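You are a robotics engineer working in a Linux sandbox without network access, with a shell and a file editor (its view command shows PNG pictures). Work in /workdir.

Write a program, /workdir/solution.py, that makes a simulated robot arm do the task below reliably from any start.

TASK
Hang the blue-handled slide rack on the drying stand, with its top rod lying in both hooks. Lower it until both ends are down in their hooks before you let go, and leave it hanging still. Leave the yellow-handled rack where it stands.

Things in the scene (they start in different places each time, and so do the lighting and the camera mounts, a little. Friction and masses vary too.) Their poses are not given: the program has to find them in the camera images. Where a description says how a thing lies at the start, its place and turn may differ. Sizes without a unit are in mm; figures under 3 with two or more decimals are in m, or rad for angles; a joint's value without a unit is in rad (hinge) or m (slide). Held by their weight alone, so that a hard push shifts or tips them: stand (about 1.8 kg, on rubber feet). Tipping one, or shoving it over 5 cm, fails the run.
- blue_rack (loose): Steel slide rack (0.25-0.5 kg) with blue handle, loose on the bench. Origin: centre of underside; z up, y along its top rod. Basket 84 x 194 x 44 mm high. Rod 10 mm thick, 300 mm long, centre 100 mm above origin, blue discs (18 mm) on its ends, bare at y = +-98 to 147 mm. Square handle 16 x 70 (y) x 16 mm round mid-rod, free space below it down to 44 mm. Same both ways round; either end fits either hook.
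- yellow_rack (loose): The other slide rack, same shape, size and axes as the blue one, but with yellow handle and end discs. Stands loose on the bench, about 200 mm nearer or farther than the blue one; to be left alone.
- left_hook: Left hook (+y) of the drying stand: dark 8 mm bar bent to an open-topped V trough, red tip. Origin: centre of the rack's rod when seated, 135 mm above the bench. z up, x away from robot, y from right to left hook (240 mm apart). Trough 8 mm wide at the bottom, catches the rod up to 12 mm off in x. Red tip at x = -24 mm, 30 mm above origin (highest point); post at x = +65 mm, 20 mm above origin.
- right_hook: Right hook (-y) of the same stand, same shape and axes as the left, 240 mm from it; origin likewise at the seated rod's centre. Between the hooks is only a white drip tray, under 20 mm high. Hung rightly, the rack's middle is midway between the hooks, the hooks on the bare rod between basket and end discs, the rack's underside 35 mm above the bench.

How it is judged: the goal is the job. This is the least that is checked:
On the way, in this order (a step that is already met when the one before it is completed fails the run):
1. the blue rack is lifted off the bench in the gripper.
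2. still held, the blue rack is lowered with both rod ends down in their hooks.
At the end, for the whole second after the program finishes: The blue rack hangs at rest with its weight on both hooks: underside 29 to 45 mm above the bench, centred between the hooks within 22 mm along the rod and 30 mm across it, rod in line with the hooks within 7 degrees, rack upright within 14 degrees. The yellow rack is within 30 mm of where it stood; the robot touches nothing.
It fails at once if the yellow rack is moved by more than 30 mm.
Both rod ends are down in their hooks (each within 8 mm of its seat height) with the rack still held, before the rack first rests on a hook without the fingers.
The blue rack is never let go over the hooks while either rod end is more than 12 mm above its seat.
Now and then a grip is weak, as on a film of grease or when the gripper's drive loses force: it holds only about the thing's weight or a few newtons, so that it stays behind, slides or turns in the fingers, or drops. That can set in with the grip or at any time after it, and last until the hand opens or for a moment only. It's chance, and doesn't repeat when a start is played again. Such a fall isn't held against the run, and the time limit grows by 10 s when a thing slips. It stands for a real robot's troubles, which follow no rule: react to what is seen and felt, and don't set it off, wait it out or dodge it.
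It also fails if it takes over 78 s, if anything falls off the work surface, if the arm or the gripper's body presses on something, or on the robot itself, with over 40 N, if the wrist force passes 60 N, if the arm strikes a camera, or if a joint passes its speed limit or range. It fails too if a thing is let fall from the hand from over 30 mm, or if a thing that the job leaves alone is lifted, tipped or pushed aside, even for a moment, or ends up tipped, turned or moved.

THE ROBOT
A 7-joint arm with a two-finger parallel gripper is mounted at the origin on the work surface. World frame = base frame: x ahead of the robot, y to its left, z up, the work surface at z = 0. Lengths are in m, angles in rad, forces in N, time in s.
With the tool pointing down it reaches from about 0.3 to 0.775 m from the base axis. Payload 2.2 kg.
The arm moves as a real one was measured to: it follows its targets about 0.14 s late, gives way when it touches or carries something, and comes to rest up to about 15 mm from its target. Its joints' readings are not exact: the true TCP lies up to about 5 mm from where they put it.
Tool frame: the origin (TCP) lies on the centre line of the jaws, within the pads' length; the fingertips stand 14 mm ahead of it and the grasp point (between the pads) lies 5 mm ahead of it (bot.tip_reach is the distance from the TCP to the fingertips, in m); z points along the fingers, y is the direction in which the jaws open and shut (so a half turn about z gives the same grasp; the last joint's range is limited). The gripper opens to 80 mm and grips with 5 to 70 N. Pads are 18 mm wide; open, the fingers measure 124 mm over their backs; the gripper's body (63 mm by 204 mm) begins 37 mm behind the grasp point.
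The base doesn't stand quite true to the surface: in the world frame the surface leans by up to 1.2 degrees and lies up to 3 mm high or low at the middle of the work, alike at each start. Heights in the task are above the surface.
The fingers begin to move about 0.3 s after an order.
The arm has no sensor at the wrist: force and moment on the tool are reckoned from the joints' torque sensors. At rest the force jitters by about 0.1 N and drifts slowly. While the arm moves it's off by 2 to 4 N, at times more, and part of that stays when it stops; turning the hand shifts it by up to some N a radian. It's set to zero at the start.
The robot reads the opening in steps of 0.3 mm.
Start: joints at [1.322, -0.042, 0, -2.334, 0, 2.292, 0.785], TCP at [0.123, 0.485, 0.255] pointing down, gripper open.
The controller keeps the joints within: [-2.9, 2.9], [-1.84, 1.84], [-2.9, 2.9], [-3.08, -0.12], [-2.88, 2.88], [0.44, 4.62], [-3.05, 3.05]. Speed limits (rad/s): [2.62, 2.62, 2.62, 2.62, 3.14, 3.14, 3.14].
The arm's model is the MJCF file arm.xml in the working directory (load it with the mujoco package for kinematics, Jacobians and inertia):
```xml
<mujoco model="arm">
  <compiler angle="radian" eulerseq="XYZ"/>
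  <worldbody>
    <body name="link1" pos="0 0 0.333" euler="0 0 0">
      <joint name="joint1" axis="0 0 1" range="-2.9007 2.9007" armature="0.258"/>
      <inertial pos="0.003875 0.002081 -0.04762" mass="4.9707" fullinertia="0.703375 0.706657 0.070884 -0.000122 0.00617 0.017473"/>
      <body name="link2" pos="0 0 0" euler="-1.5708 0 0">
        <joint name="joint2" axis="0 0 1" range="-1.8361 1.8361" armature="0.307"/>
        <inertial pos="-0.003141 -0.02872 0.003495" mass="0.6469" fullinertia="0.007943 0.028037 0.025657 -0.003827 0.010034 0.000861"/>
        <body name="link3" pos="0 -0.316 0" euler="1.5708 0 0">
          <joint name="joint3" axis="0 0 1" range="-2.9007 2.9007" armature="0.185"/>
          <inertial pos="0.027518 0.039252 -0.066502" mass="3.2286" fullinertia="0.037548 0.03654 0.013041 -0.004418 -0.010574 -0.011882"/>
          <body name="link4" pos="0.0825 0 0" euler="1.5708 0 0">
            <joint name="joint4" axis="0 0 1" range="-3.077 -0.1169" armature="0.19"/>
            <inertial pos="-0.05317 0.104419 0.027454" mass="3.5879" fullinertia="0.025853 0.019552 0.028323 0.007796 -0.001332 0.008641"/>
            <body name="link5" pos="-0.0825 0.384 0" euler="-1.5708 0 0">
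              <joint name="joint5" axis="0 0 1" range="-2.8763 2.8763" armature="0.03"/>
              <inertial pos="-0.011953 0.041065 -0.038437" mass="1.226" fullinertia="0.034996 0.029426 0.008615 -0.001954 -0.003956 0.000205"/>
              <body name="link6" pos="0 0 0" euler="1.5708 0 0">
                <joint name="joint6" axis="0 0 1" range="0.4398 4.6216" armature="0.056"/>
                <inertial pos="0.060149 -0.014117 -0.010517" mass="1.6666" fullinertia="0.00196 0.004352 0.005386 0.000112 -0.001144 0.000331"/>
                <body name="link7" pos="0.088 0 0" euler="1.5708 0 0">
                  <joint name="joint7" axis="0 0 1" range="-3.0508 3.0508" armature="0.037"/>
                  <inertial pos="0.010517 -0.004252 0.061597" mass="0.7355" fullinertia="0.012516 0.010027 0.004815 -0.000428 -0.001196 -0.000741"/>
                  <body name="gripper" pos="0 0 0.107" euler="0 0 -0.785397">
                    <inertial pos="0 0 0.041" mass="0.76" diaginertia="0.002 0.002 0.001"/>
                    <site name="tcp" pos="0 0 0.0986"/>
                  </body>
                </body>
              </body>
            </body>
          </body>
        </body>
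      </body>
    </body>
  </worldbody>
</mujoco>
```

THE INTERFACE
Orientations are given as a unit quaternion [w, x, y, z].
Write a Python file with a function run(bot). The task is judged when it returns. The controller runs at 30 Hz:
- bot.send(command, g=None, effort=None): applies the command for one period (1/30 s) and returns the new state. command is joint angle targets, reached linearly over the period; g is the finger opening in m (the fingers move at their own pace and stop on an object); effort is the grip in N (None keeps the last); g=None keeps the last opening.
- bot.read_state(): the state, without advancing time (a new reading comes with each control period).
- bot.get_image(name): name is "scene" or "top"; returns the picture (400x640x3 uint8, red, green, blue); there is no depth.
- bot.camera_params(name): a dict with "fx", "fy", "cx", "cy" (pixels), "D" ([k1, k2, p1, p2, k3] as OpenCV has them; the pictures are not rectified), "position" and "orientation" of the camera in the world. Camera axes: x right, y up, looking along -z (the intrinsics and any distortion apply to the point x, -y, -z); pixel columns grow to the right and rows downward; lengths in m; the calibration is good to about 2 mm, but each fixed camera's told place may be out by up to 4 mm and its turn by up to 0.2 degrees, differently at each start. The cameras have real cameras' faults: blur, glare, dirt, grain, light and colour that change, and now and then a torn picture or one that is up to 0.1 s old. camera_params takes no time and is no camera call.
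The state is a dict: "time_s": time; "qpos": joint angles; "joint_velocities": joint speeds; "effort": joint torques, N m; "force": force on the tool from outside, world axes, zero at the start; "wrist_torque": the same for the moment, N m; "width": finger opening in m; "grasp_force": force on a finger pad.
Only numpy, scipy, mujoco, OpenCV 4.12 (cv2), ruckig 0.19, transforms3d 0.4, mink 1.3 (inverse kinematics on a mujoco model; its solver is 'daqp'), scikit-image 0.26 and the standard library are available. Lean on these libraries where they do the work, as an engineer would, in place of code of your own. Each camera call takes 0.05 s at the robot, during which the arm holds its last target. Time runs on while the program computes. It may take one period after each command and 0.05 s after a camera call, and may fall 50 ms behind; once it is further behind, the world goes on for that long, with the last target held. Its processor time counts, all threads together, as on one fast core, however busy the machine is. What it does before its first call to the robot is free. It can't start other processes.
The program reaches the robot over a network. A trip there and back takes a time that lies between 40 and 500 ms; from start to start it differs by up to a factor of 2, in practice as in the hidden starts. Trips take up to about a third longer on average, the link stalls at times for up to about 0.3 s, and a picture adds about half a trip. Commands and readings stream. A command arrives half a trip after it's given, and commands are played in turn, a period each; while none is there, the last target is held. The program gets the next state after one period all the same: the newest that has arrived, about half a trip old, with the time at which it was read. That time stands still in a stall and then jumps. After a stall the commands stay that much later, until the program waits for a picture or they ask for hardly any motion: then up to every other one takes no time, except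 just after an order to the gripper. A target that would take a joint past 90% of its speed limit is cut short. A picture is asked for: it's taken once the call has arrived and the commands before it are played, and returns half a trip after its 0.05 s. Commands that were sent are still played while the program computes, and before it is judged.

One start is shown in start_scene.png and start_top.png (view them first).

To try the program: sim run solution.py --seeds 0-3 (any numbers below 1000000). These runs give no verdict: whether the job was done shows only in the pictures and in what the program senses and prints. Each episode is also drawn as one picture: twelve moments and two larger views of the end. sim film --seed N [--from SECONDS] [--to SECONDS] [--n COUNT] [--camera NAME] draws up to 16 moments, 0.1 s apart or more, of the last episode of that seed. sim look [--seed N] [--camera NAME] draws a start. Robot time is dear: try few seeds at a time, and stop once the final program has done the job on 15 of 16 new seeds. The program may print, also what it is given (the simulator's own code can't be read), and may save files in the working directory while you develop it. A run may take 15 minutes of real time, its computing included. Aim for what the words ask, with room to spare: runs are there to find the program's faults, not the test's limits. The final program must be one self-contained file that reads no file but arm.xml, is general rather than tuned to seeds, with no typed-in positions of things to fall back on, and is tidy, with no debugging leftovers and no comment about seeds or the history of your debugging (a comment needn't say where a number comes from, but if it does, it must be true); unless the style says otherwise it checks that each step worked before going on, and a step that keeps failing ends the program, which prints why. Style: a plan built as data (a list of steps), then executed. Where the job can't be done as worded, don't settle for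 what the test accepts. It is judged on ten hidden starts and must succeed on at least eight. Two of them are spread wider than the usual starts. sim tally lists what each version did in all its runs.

View /workdir/start_scene.png

View /workdir/start_top.png

```bash
cd /workdir; ls -la; sim --help; sim run --help; sim look --help; sim film --help; nproc; python -V
```

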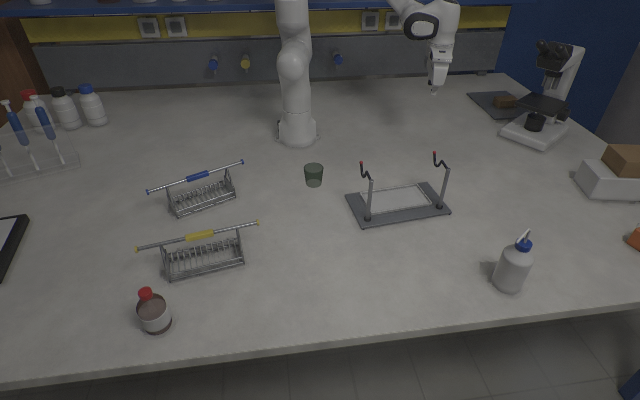

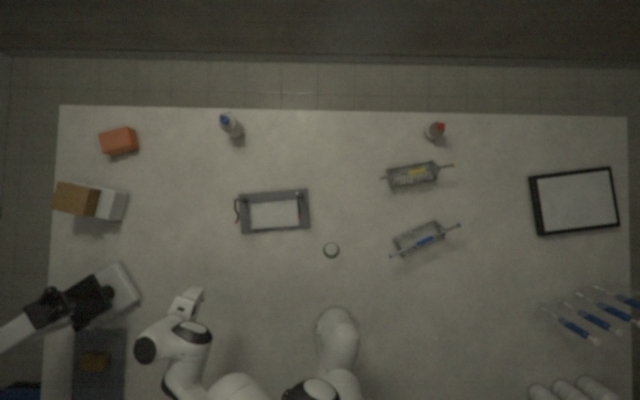

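```text
total 584
drwxr-xr-x  3 agent agent   4096 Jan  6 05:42 .
drwxr-xr-x 23 root  root    4096 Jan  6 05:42 ..
-rw-r--r--  1 agent agent   2534 Jan  1  1970 arm.xml
drwxr-xr-x  2 agent agent   4096 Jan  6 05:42 pics
-rw-r--r--  1 agent agent 300998 Jan  1  1970 start_scene.png
-rw-r--r--  1 agent agent 276464 Jan  1  1970 start_top.png
usage: sim [-h] {run,look,film,tally} ...

positional arguments:
  {run,look,film,tally}

options:
  -h, --help            show this help message and exit
usage: sim run [-h] [--seeds SEEDS] [--film] program

positional arguments:
  program

options:
  -h, --help     show this help message and exit
  --seeds SEEDS
  --film
usage: sim look [-h] [--seed SEED] [--camera CAMERA]

options:
  -h, --help       show this help message and exit
  --seed SEED
  --camera CAMERA
usage: sim film [-h] [--seed SEED] [--from START] [--to STOP] [--n N]
                [--camera CAMERA]

options:
  -h, --help       show this help message and exit
  --seed SEED
  --from START
  --to STOP
  --n N
  --camera CAMERA
4
Python 3.13.15
```

```bash
cd /workdir; for s in 1 2 3; do sim look --seed $s; done; sim look --seed 1 --camera top; ls -la pics; sim tally
```

```text
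picture: /workdir/pics/look_1.png
picture: /workdir/pics/look_2.png
picture: /workdir/pics/look_3.png
picture: /workdir/pics/look_4.png
total 1180
drwxr-xr-x 2 agent agent   4096 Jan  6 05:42 .
drwxr-xr-x 3 agent agent   4096 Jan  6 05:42 ..
-rw-r--r-- 1 agent agent 317397 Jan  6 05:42 look_1.png
-rw-r--r-- 1 agent agent 305593 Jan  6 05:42 look_2.png
-rw-r--r-- 1 agent agent 307261 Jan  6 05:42 look_3.png
-rw-r--r-- 1 agent agent 261523 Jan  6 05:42 look_4.png
no runs yet
```

View /workdir/pics/look_1.png

View /workdir/pics/look_2.png

View /workdir/pics/look_3.png

View /workdir/pics/look_4.png

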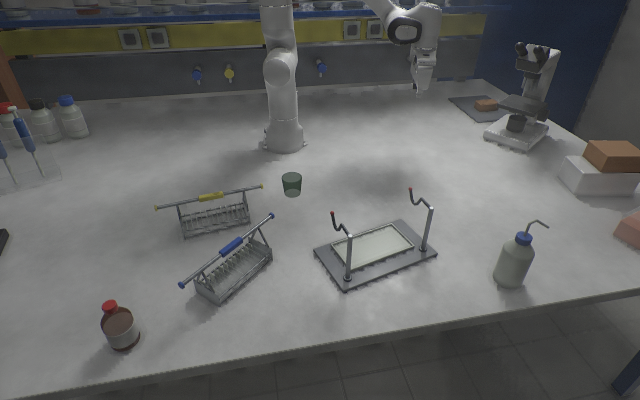

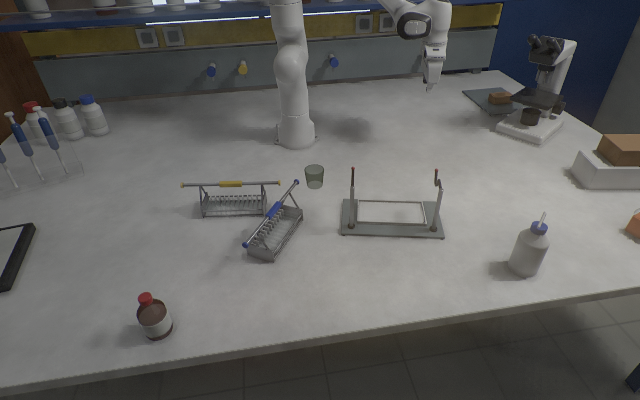

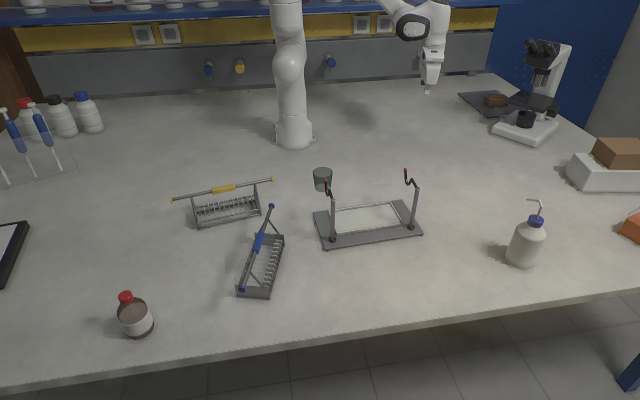

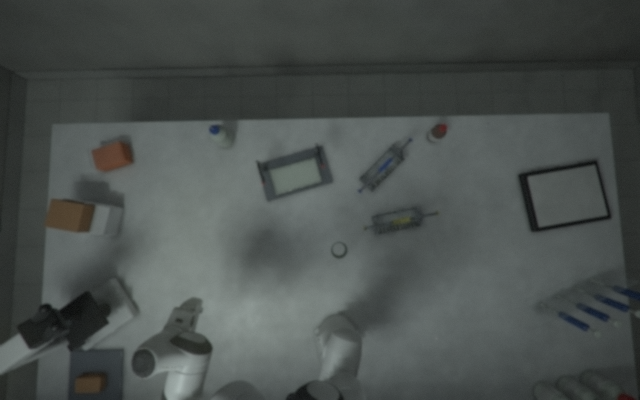

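```bash
cd /workdir; mkdir -p dev data; cat > dev/cap.py <<'E'
import numpy as np, pickle, time, os
def run(bot):
    d={'cam':{n:bot.camera_params(n) for n in('scene','top')},'scene':[],'top':[]}
    s=bot.read_state(); print(s); print(d['cam'], bot.tip_reach, [a for a in dir(bot) if a[0]!='_'])
    ts=[]
    for i in range(4):
        for n in('scene','top'):
            d[n].append(bot.get_image(n)); ts.append(round(bot.read_state()['time_s'],3))
    print(ts)
    pickle.dump(d,open('data/cap_%d.pkl'%(time.time()*1000),'wb'))
E
time sim run dev/cap.py --seeds 0-5; ls data pics
```

```text
seed 0: ran (3.8 s)
  peaks (forces smoothed over 0.04 s; joint_speed as a share of its limit): {'wrist_N': 0.03, 'joint_speed': 0.0}
  printed:
    {'time_s': 0.0, 'qpos': array([ 1.32189896e+00, -4.19758403e-02,  1.02006838e-04, -2.33510009e+00,
           -5.45521085e-08,  2.29224356e+00,  7.85402050e-01]), 'joint_velocities': array([-1.82326068e-03, -3.83856476e-06, -1.45202668e-03,  5.77155117e-04,
            1.06181131e-03,  2.84855952e-03,  2.23942571e-04]), 'effort': array([ -0.10783111, -26.91850714,  -0.14426683,  20.80928579,
             0.47102497,   2.31737497,  -0.06785149]), 'force': array([0., 0., 0.]), 'wrist_torque': array([-0.00246252, -0.00159285, -0.00370402]), 'grasp_force': 0.0, 'width': 0.08064}
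    {'scene': {'fx': 383.9555555555556, 'fy': 384.07222222222225, 'cx': 321.6166666666666, 'cy': 199.9611111111111, 'D': array([0., 0., 0., 0., 0.]), 'position': array([ 1.40665538, -0.11803258,  0.77422745]), 'orientation': array([0.68295843, 0.34236322, 0.28321031, 0.57978197])}, 'top': {'fx': 290.0888888888889, 'fy': 290.0888888888889, 'cx': 326.87777777777774, 'cy': 200.47777777777776, 'D': array([0., 0., 0., 0., 0.]), 'position': array([0.46440903, 0.01822505, 1.24244835]), 'orientation': array([-0.70454044, -0.02560418,  0.02307608,  0.70882628])}} 0.0136 ['IKError', 'camera_params', 'get_image', 'read_state', 'send', 'tip_reach']
    [0.217, 0.525, 0.842, 1.175, 1.475, 1.783, 2.117, 2.417]
seed 1: ran (3.78 s)
  peaks (forces smoothed over 0.04 s; joint_speed as a share of its limit): {'wrist_N': 0.03, 'joint_speed': 0.0}
  printed:
    {'time_s': 0.0, 'qpos': array([ 1.32190029e+00, -4.19746180e-02,  1.00146744e-04, -2.33510142e+00,
            3.22228232e-07,  2.29224709e+00,  7.85399414e-01]), 'joint_velocities': array([-0.00155705,  0.00067223,  0.00202115,  0.00215202,  0.00129032,
            0.00146674,  0.00074549]), 'effort': array([ -0.10720446, -26.91384429,  -0.14202523,  20.81483639,
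             0.47517858,   2.31916584,  -0.0679245 ]), 'force': array([0., 0., 0.]), 'wrist_torque': array([ 0.00365516, -0.00836285,  0.00247423]), 'grasp_force': 0.0, 'width': 0.08064}
    {'scene': {'fx': 383.9555555555556, 'fy': 384.07222222222225, 'cx': 321.6166666666666, 'cy': 199.9611111111111, 'D': array([0., 0., 0., 0., 0.]), 'position': array([ 1.40848704, -0.13980845,  0.73763026]), 'orientation': array([0.68684819, 0.35709791, 0.28455625, 0.56546298])}, 'top': {'fx': 290.0888888888889, 'fy': 290.0888888888889, 'cx': 326.87777777777774, 'cy': 200.47777777777776, 'D': array([0., 0., 0., 0., 0.]), 'position': array([0.44943653, 0.02790463, 1.26519465]), 'orientation': array([-0.69927933, -0.02997193,  0.02553478,  0.71376332])}} 0.0136 ['IKError', 'camera_params', 'get_image', 'read_state', 'send', 'tip_reach']
    [0.208, 0.492, 0.825, 1.133, 1.442, 1.783, 2.108, 2.4]
seed 2: ran (4.0 s)
  peaks (forces smoothed over 0.04 s; joint_speed as a share of its limit): {'wrist_N': 0.03, 'joint_speed': 0.0}
  printed:
    {'time_s': 0.0, 'qpos': array([ 1.32190209e+00, -4.19745723e-02,  1.01004586e-04, -2.33510022e+00,
           -1.12890735e-06,  2.29224816e+00,  7.85400303e-01]), 'joint_velocities': array([ 0.00113199,  0.00139856,  0.00114659, -0.00075   ,  0.0010656 ,
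            0.00053787,  0.00018276]), 'effort': array([ -0.10791523, -26.91812426,  -0.14899423,  20.80923493,
             0.47230241,   2.31769144,  -0.0728951 ]), 'force': array([0., 0., 0.]), 'wrist_torque': array([ 0.00092054,  0.00480252, -0.00261563]), 'grasp_force': 0.0, 'width': 0.08064}
    {'scene': {'fx': 383.9555555555556, 'fy': 384.07222222222225, 'cx': 321.6166666666666, 'cy': 199.9611111111111, 'D': array([0., 0., 0., 0., 0.]), 'position': array([ 1.4265722 , -0.11341257,  0.76195483]), 'orientation': array([0.68381548, 0.33688316, 0.29424361, 0.57647795])}, 'top': {'fx': 290.0888888888889, 'fy': 290.0888888888889, 'cx': 326.87777777777774, 'cy': 200.47777777777776, 'D': array([0., 0., 0., 0., 0.]), 'position': array([0.45912088, 0.04579745, 1.26835282]), 'orientation': array([ 0.71213184,  0.01891233, -0.03277691, -0.70102514])}} 0.0136 ['IKError', 'camera_params', 'get_image', 'read_state', 'send', 'tip_reach']
    [0.242, 0.583, 0.908, 1.275, 1.592, 1.933, 2.267, 2.608]
seed 3: ran (3.82 s)
  peaks (forces smoothed over 0.04 s; joint_speed as a share of its limit): {'wrist_N': 0.03, 'joint_speed': 0.0}
  printed:
    {'time_s': 0.0, 'qpos': array([ 1.32190079e+00, -4.19748123e-02,  9.96724011e-05, -2.33510037e+00,
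            2.11737309e-06,  2.29224639e+00,  7.85400723e-01]), 'joint_velocities': array([ 1.81746653e-04,  1.75784954e-03, -3.03621333e-04, -3.26147724e-04,
            1.83629062e-04, -1.02273085e-03, -5.46377035e-05]), 'effort': array([ -0.10318122, -26.91613306,  -0.14655981,  20.80497657,
             0.47218118,   2.32039787,  -0.06695134]), 'force': array([0., 0., 0.]), 'wrist_torque': array([-0.00243267, -0.00338185, -0.00517144]), 'grasp_force': 0.0, 'width': 0.08064}
    {'scene': {'fx': 383.9555555555556, 'fy': 384.07222222222225, 'cx': 321.6166666666666, 'cy': 199.9611111111111, 'D': array([0., 0., 0., 0., 0.]), 'position': array([ 1.42514813, -0.12931158,  0.76299206]), 'orientation': array([0.68439307, 0.34188962, 0.28785655, 0.57606963])}, 'top': {'fx': 290.0888888888889, 'fy': 290.0888888888889, 'cx': 326.87777777777774, 'cy': 200.47777777777776, 'D': array([0., 0., 0., 0., 0.]), 'position': array([0.47238666, 0.02886701, 1.2695471 ]), 'orientation': array([ 0.71497606,  0.0214881 , -0.00961397, -0.69875251])}} 0.0136 ['IKError', 'camera_params', 'get_image', 'read_state', 'send', 'tip_reach']
    [0.225, 0.558, 0.858, 1.167, 1.508, 1.825, 2.125, 2.425]
seed 4: ran (4.18 s)
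  peaks (forces smoothed over 0.04 s; joint_speed as a share of its limit): {'wrist_N': 0.03, 'joint_speed': 0.0}
  printed:
    {'time_s': 0.0, 'qpos': array([ 1.32190060e+00, -4.19745618e-02,  1.00627946e-04, -2.33509930e+00,
            6.00457019e-07,  2.29224630e+00,  7.85397829e-01]), 'joint_velocities': array([-5.29159653e-04, -5.83056974e-05, -7.80116005e-04,  1.00649344e-03,
            8.81823763e-04, -2.79740925e-04, -5.93577171e-05]), 'effort': array([ -0.10624188, -26.92189793,  -0.14826376,  20.81009004,
             0.47005999,   2.32382998,  -0.07402468]), 'force': array([0., 0., 0.]), 'wrist_torque': array([ 0.00960552, -0.00689909,  0.01031523]), 'grasp_force': 0.0, 'width': 0.08064}
    {'scene': {'fx': 383.9555555555556, 'fy': 384.07222222222225, 'cx': 321.6166666666666, 'cy': 199.9611111111111, 'D': array([0., 0., 0., 0., 0.]), 'position': array([ 1.42292791, -0.10361039,  0.76108229]), 'orientation': array([0.68116273, 0.34942789, 0.29504957, 0.57171954])}, 'top': {'fx': 290.0888888888889, 'fy': 290.0888888888889, 'cx': 326.87777777777774, 'cy': 200.47777777777776, 'D': array([0., 0., 0., 0., 0.]), 'position': array([0.45009362, 0.01506643, 1.26937794]), 'orientation': array([ 0.71085556,  0.03668478, -0.02157192, -0.70204933])}} 0.0136 ['IKError', 'camera_params', 'get_image', 'read_state', 'send', 'tip_reach']
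    [0.258, 0.625, 0.975, 1.333, 1.708, 2.083, 2.433, 2.783]
seed 5: ran (4.32 s)
  peaks (forces smoothed over 0.04 s; joint_speed as a share of its limit): {'wrist_N': 0.03, 'joint_speed': 0.0}
  printed:
    {'time_s': 0.0, 'qpos': array([ 1.32190089e+00, -4.19759761e-02,  1.00281131e-04, -2.33510240e+00,
            8.53832367e-07,  2.29224462e+00,  7.85397425e-01]), 'joint_velocities': array([-0.00089572, -0.0008636 ,  0.00060921,  0.00054878,  0.00098606,
           -0.00221108, -0.00111483]), 'effort': array([ -0.10429702, -26.92303045,  -0.14399019,  20.80283028,
             0.46921857,   2.31653342,  -0.06594865]), 'force': array([0., 0., 0.]), 'wrist_torque': array([-0.00081178,  0.00217287,  0.00348313]), 'grasp_force': 0.0, 'width': 0.08064}
    {'scene': {'fx': 383.9555555555556, 'fy': 384.07222222222225, 'cx': 321.6166666666666, 'cy': 199.9611111111111, 'D': array([0., 0., 0., 0., 0.]), 'position': array([ 1.41199739, -0.13142056,  0.76083741]), 'orientation': array([0.6788421 , 0.34999014, 0.28225693, 0.58052677])}, 'top': {'fx': 290.0888888888889, 'fy': 290.0888888888889, 'cx': 326.87777777777774, 'cy': 200.47777777777776, 'D': array([0., 0., 0., 0., 0.]), 'position': array([0.45832856, 0.04045292, 1.25659548]), 'orientation': array([-0.70161089, -0.01819882,  0.02668966,  0.71182766])}} 0.0136 ['IKError', 'camera_params', 'get_image', 'read_state', 'send', 'tip_reach']
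    [0.45, 0.783, 1.133, 1.475, 1.85, 2.2, 2.55, 2.917]
6 run
data:
cap_1799214165507.pkl
cap_1799214165933.pkl
cap_1799214166024.pkl
cap_1799214166500.pkl
cap_1799214171216.pkl
cap_1799214171418.pkl

pics:
look_1.png
look_2.png
look_3.png
look_4.png

real	0m11.929s
user	0m0.028s
sys	0m0.005s
```

```bash
cd /workdir; cat > dev/view.py <<'E'
import pickle,glob,cv2,numpy as np
fs=sorted(glob.glob('data/cap_*.pkl'))
rows=[]
for f in fs:
    d=pickle.load(open(f,'rb')); print(f,d['cam']['scene']['position'])
    a=np.mean(d['scene'],0)[130:320,120:480]; b=np.mean(d['top'],0)[120:272,210:498]
    a=cv2.resize(a,None,fx=2.4,fy=2.4,interpolation=cv2.INTER_CUBIC); b=cv2.resize(b,None,fx=3,fy=3,interpolation=cv2.INTER_CUBIC)
    rows.append(np.hstack([a*1.3,b*1.6]))
cv2.imwrite('pics/a.png',np.vstack(rows[:3]).clip(0,255)[...,::-1]);cv2.imwrite('pics/b.png',np.vstack(rows[3:]).clip(0,255)[...,::-1])
E
python dev/view.py
```

View /workdir/pics/a.png

View /workdir/pics/b.png

```text
data/cap_1799214165507.pkl [ 1.42514813 -0.12931158  0.76299206]
data/cap_1799214165933.pkl [ 1.40848704 -0.13980845  0.73763026]
data/cap_1799214166024.pkl [ 1.4265722  -0.11341257  0.76195483]
data/cap_1799214166500.pkl [ 1.40665538 -0.11803258  0.77422745]
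data/cap_1799214171216.pkl [ 1.42292791 -0.10361039  0.76108229]
data/cap_1799214171418.pkl [ 1.41199739 -0.13142056  0.76083741]
[ WARN:0@0.243] global loadsave.cpp:1063 imwrite_ Unsupported depth image for selected encoder is fallbacked to CV_8U.
```

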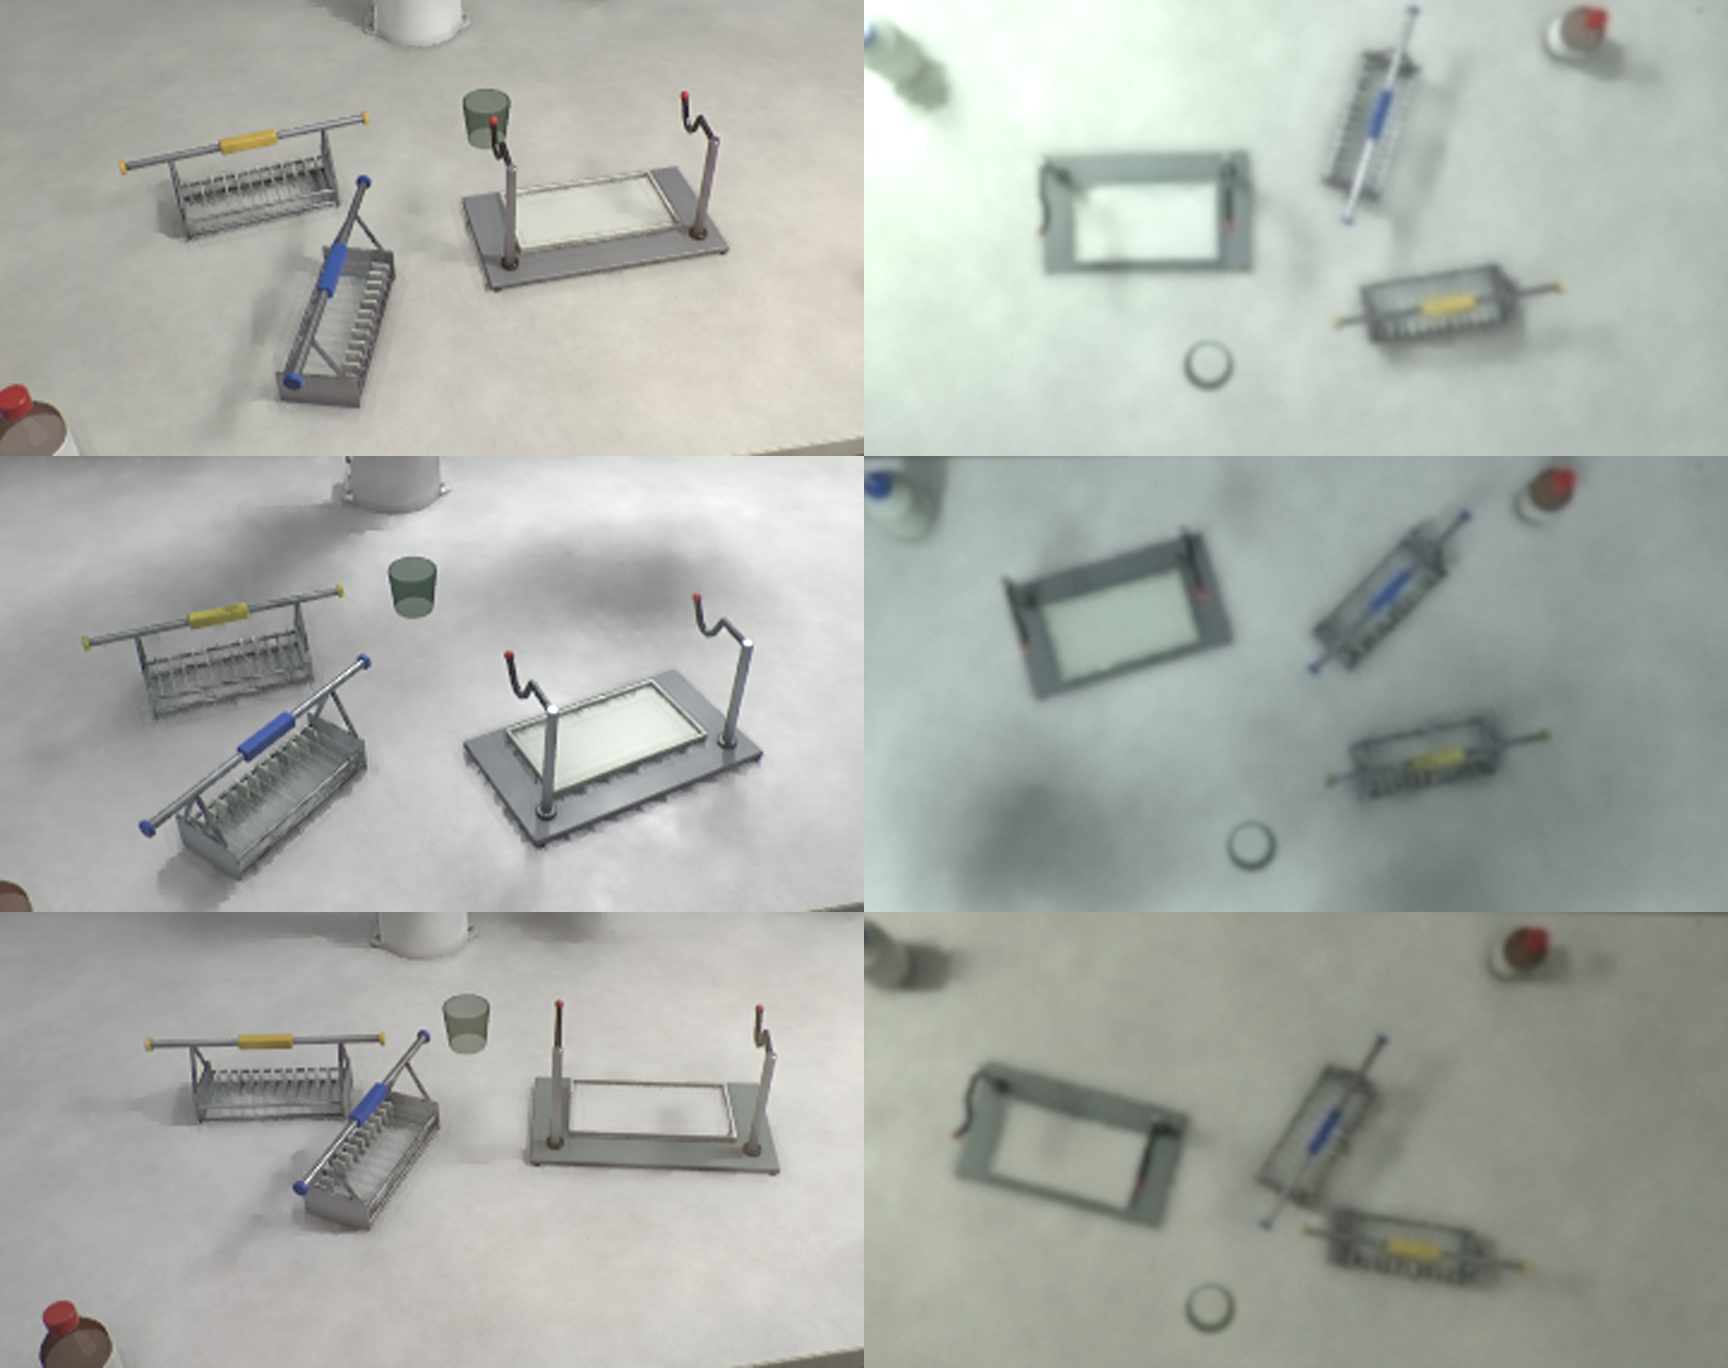

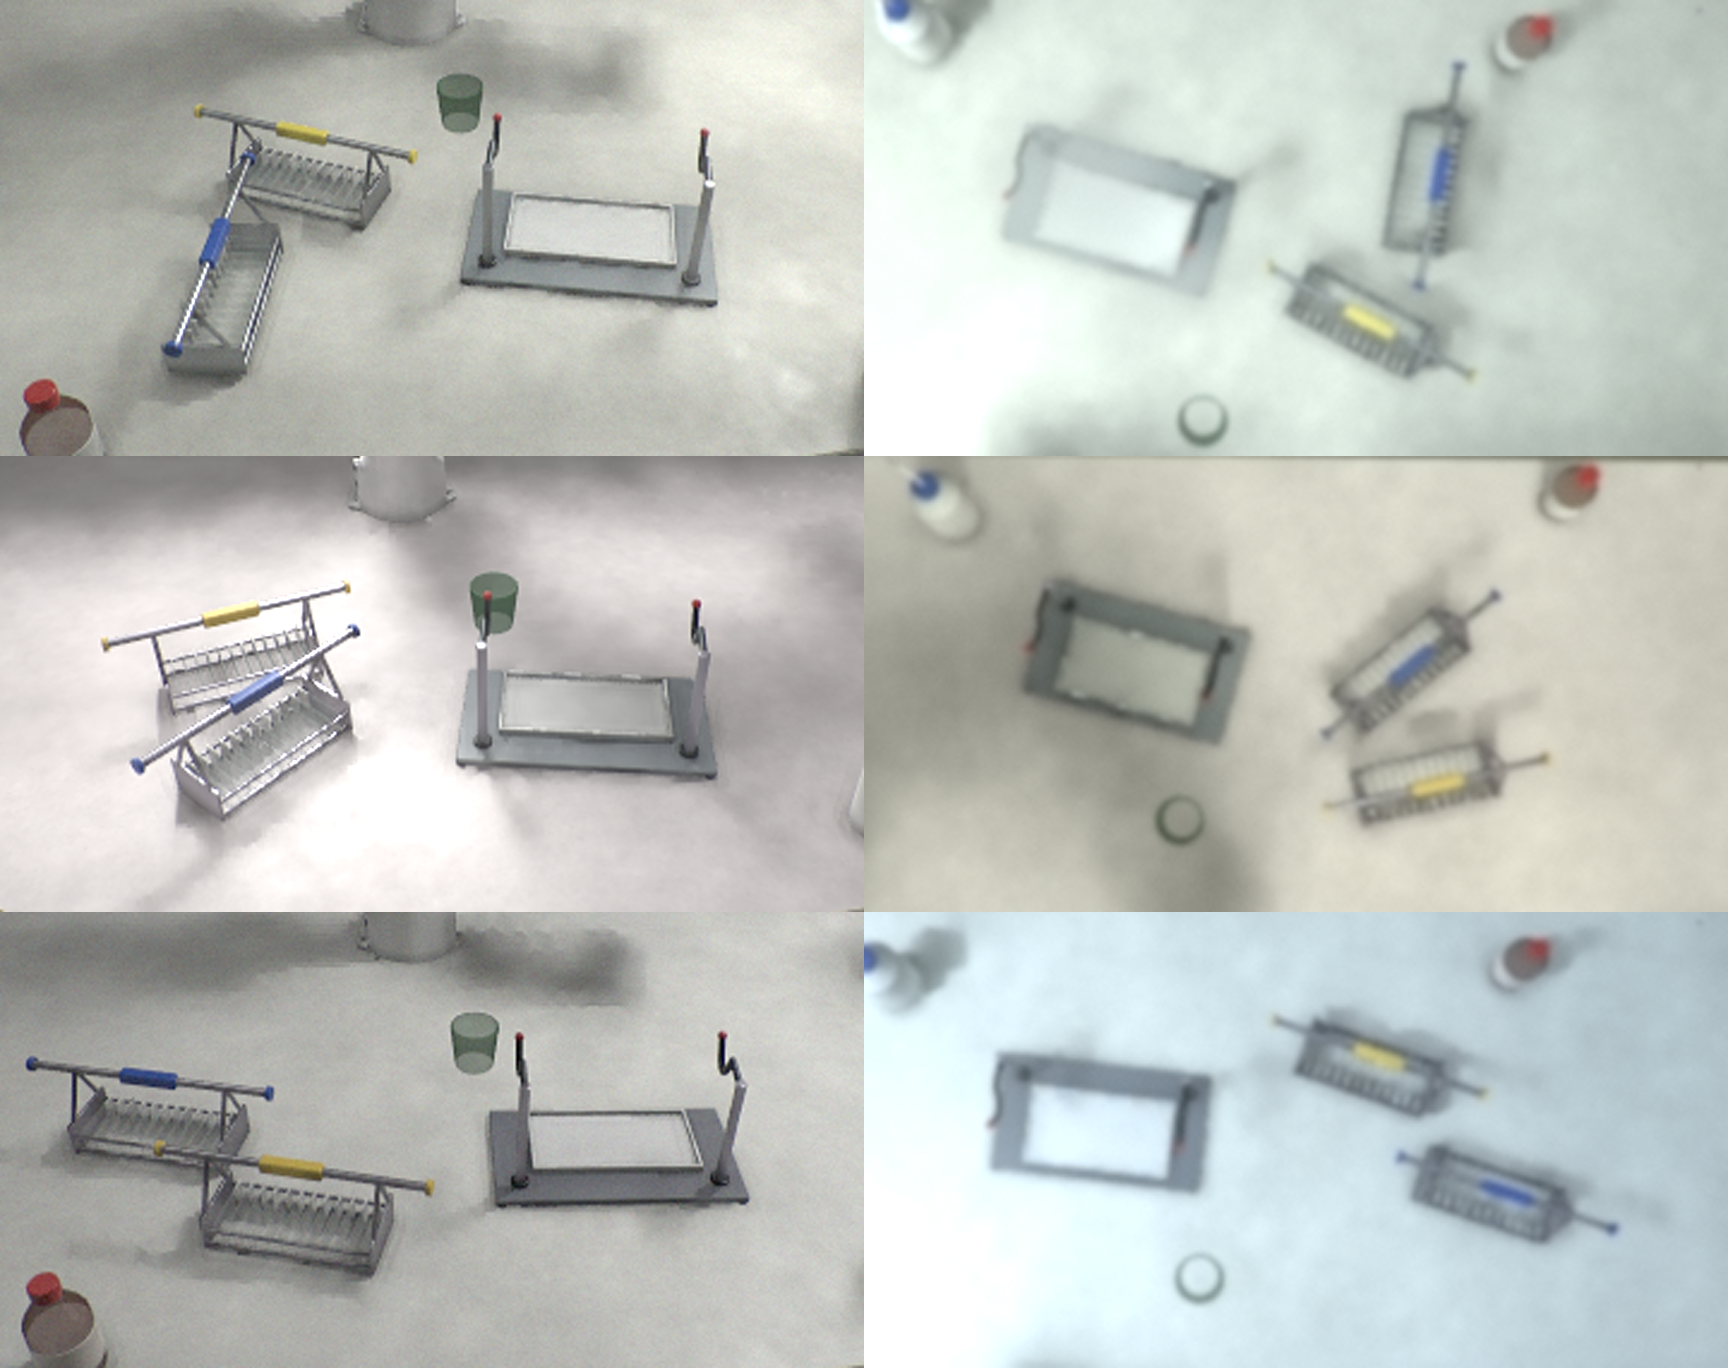

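```bash
cd /workdir; cat > dev/maps.py <<'E'
import pickle,glob,cv2,numpy as np
fs=sorted(glob.glob('data/cap_*.pkl'))
def maps(img):
    img=img.astype(np.float32)
    small=cv2.resize(img,None,fx=.125,fy=.125,interpolation=cv2.INTER_AREA).astype(np.uint8)
    bg=cv2.resize(cv2.medianBlur(small,15),img.shape[1::-1]).astype(np.float32)+5
    n=cv2.GaussianBlur(img/bg,(0,0),0.8)
    r,g,b=n[...,0],n[...,1],n[...,2]
    return np.dstack([r-np.maximum(g,b),np.minimum(r,g)-b,b-np.maximum(r,g)])
rows=[]
for f in fs:
    d=pickle.load(open(f,'rb'))
    a=maps(d['scene'][1])[130:320,120:480]; b=maps(d['top'][1])[120:272,210:498]
    a=cv2.resize(a,None,fx=1.6,fy=1.6,interpolation=cv2.INTER_NEAREST); b=cv2.resize(b,None,fx=2,fy=2,interpolation=cv2.INTER_NEAREST)
    c=maps(np.mean(d['top'],0))[120:272,210:498];c=cv2.resize(c,None,fx=2,fy=2,interpolation=cv2.INTER_NEAREST)
    rows.append(np.hstack([a*800,b*2000,c*2000]))
cv2.imwrite('pics/a.png',np.vstack(rows).clip(0,255)[...,::-1].astype(np.uint8))
E
python dev/maps.py
```

View /workdir/pics/a.png

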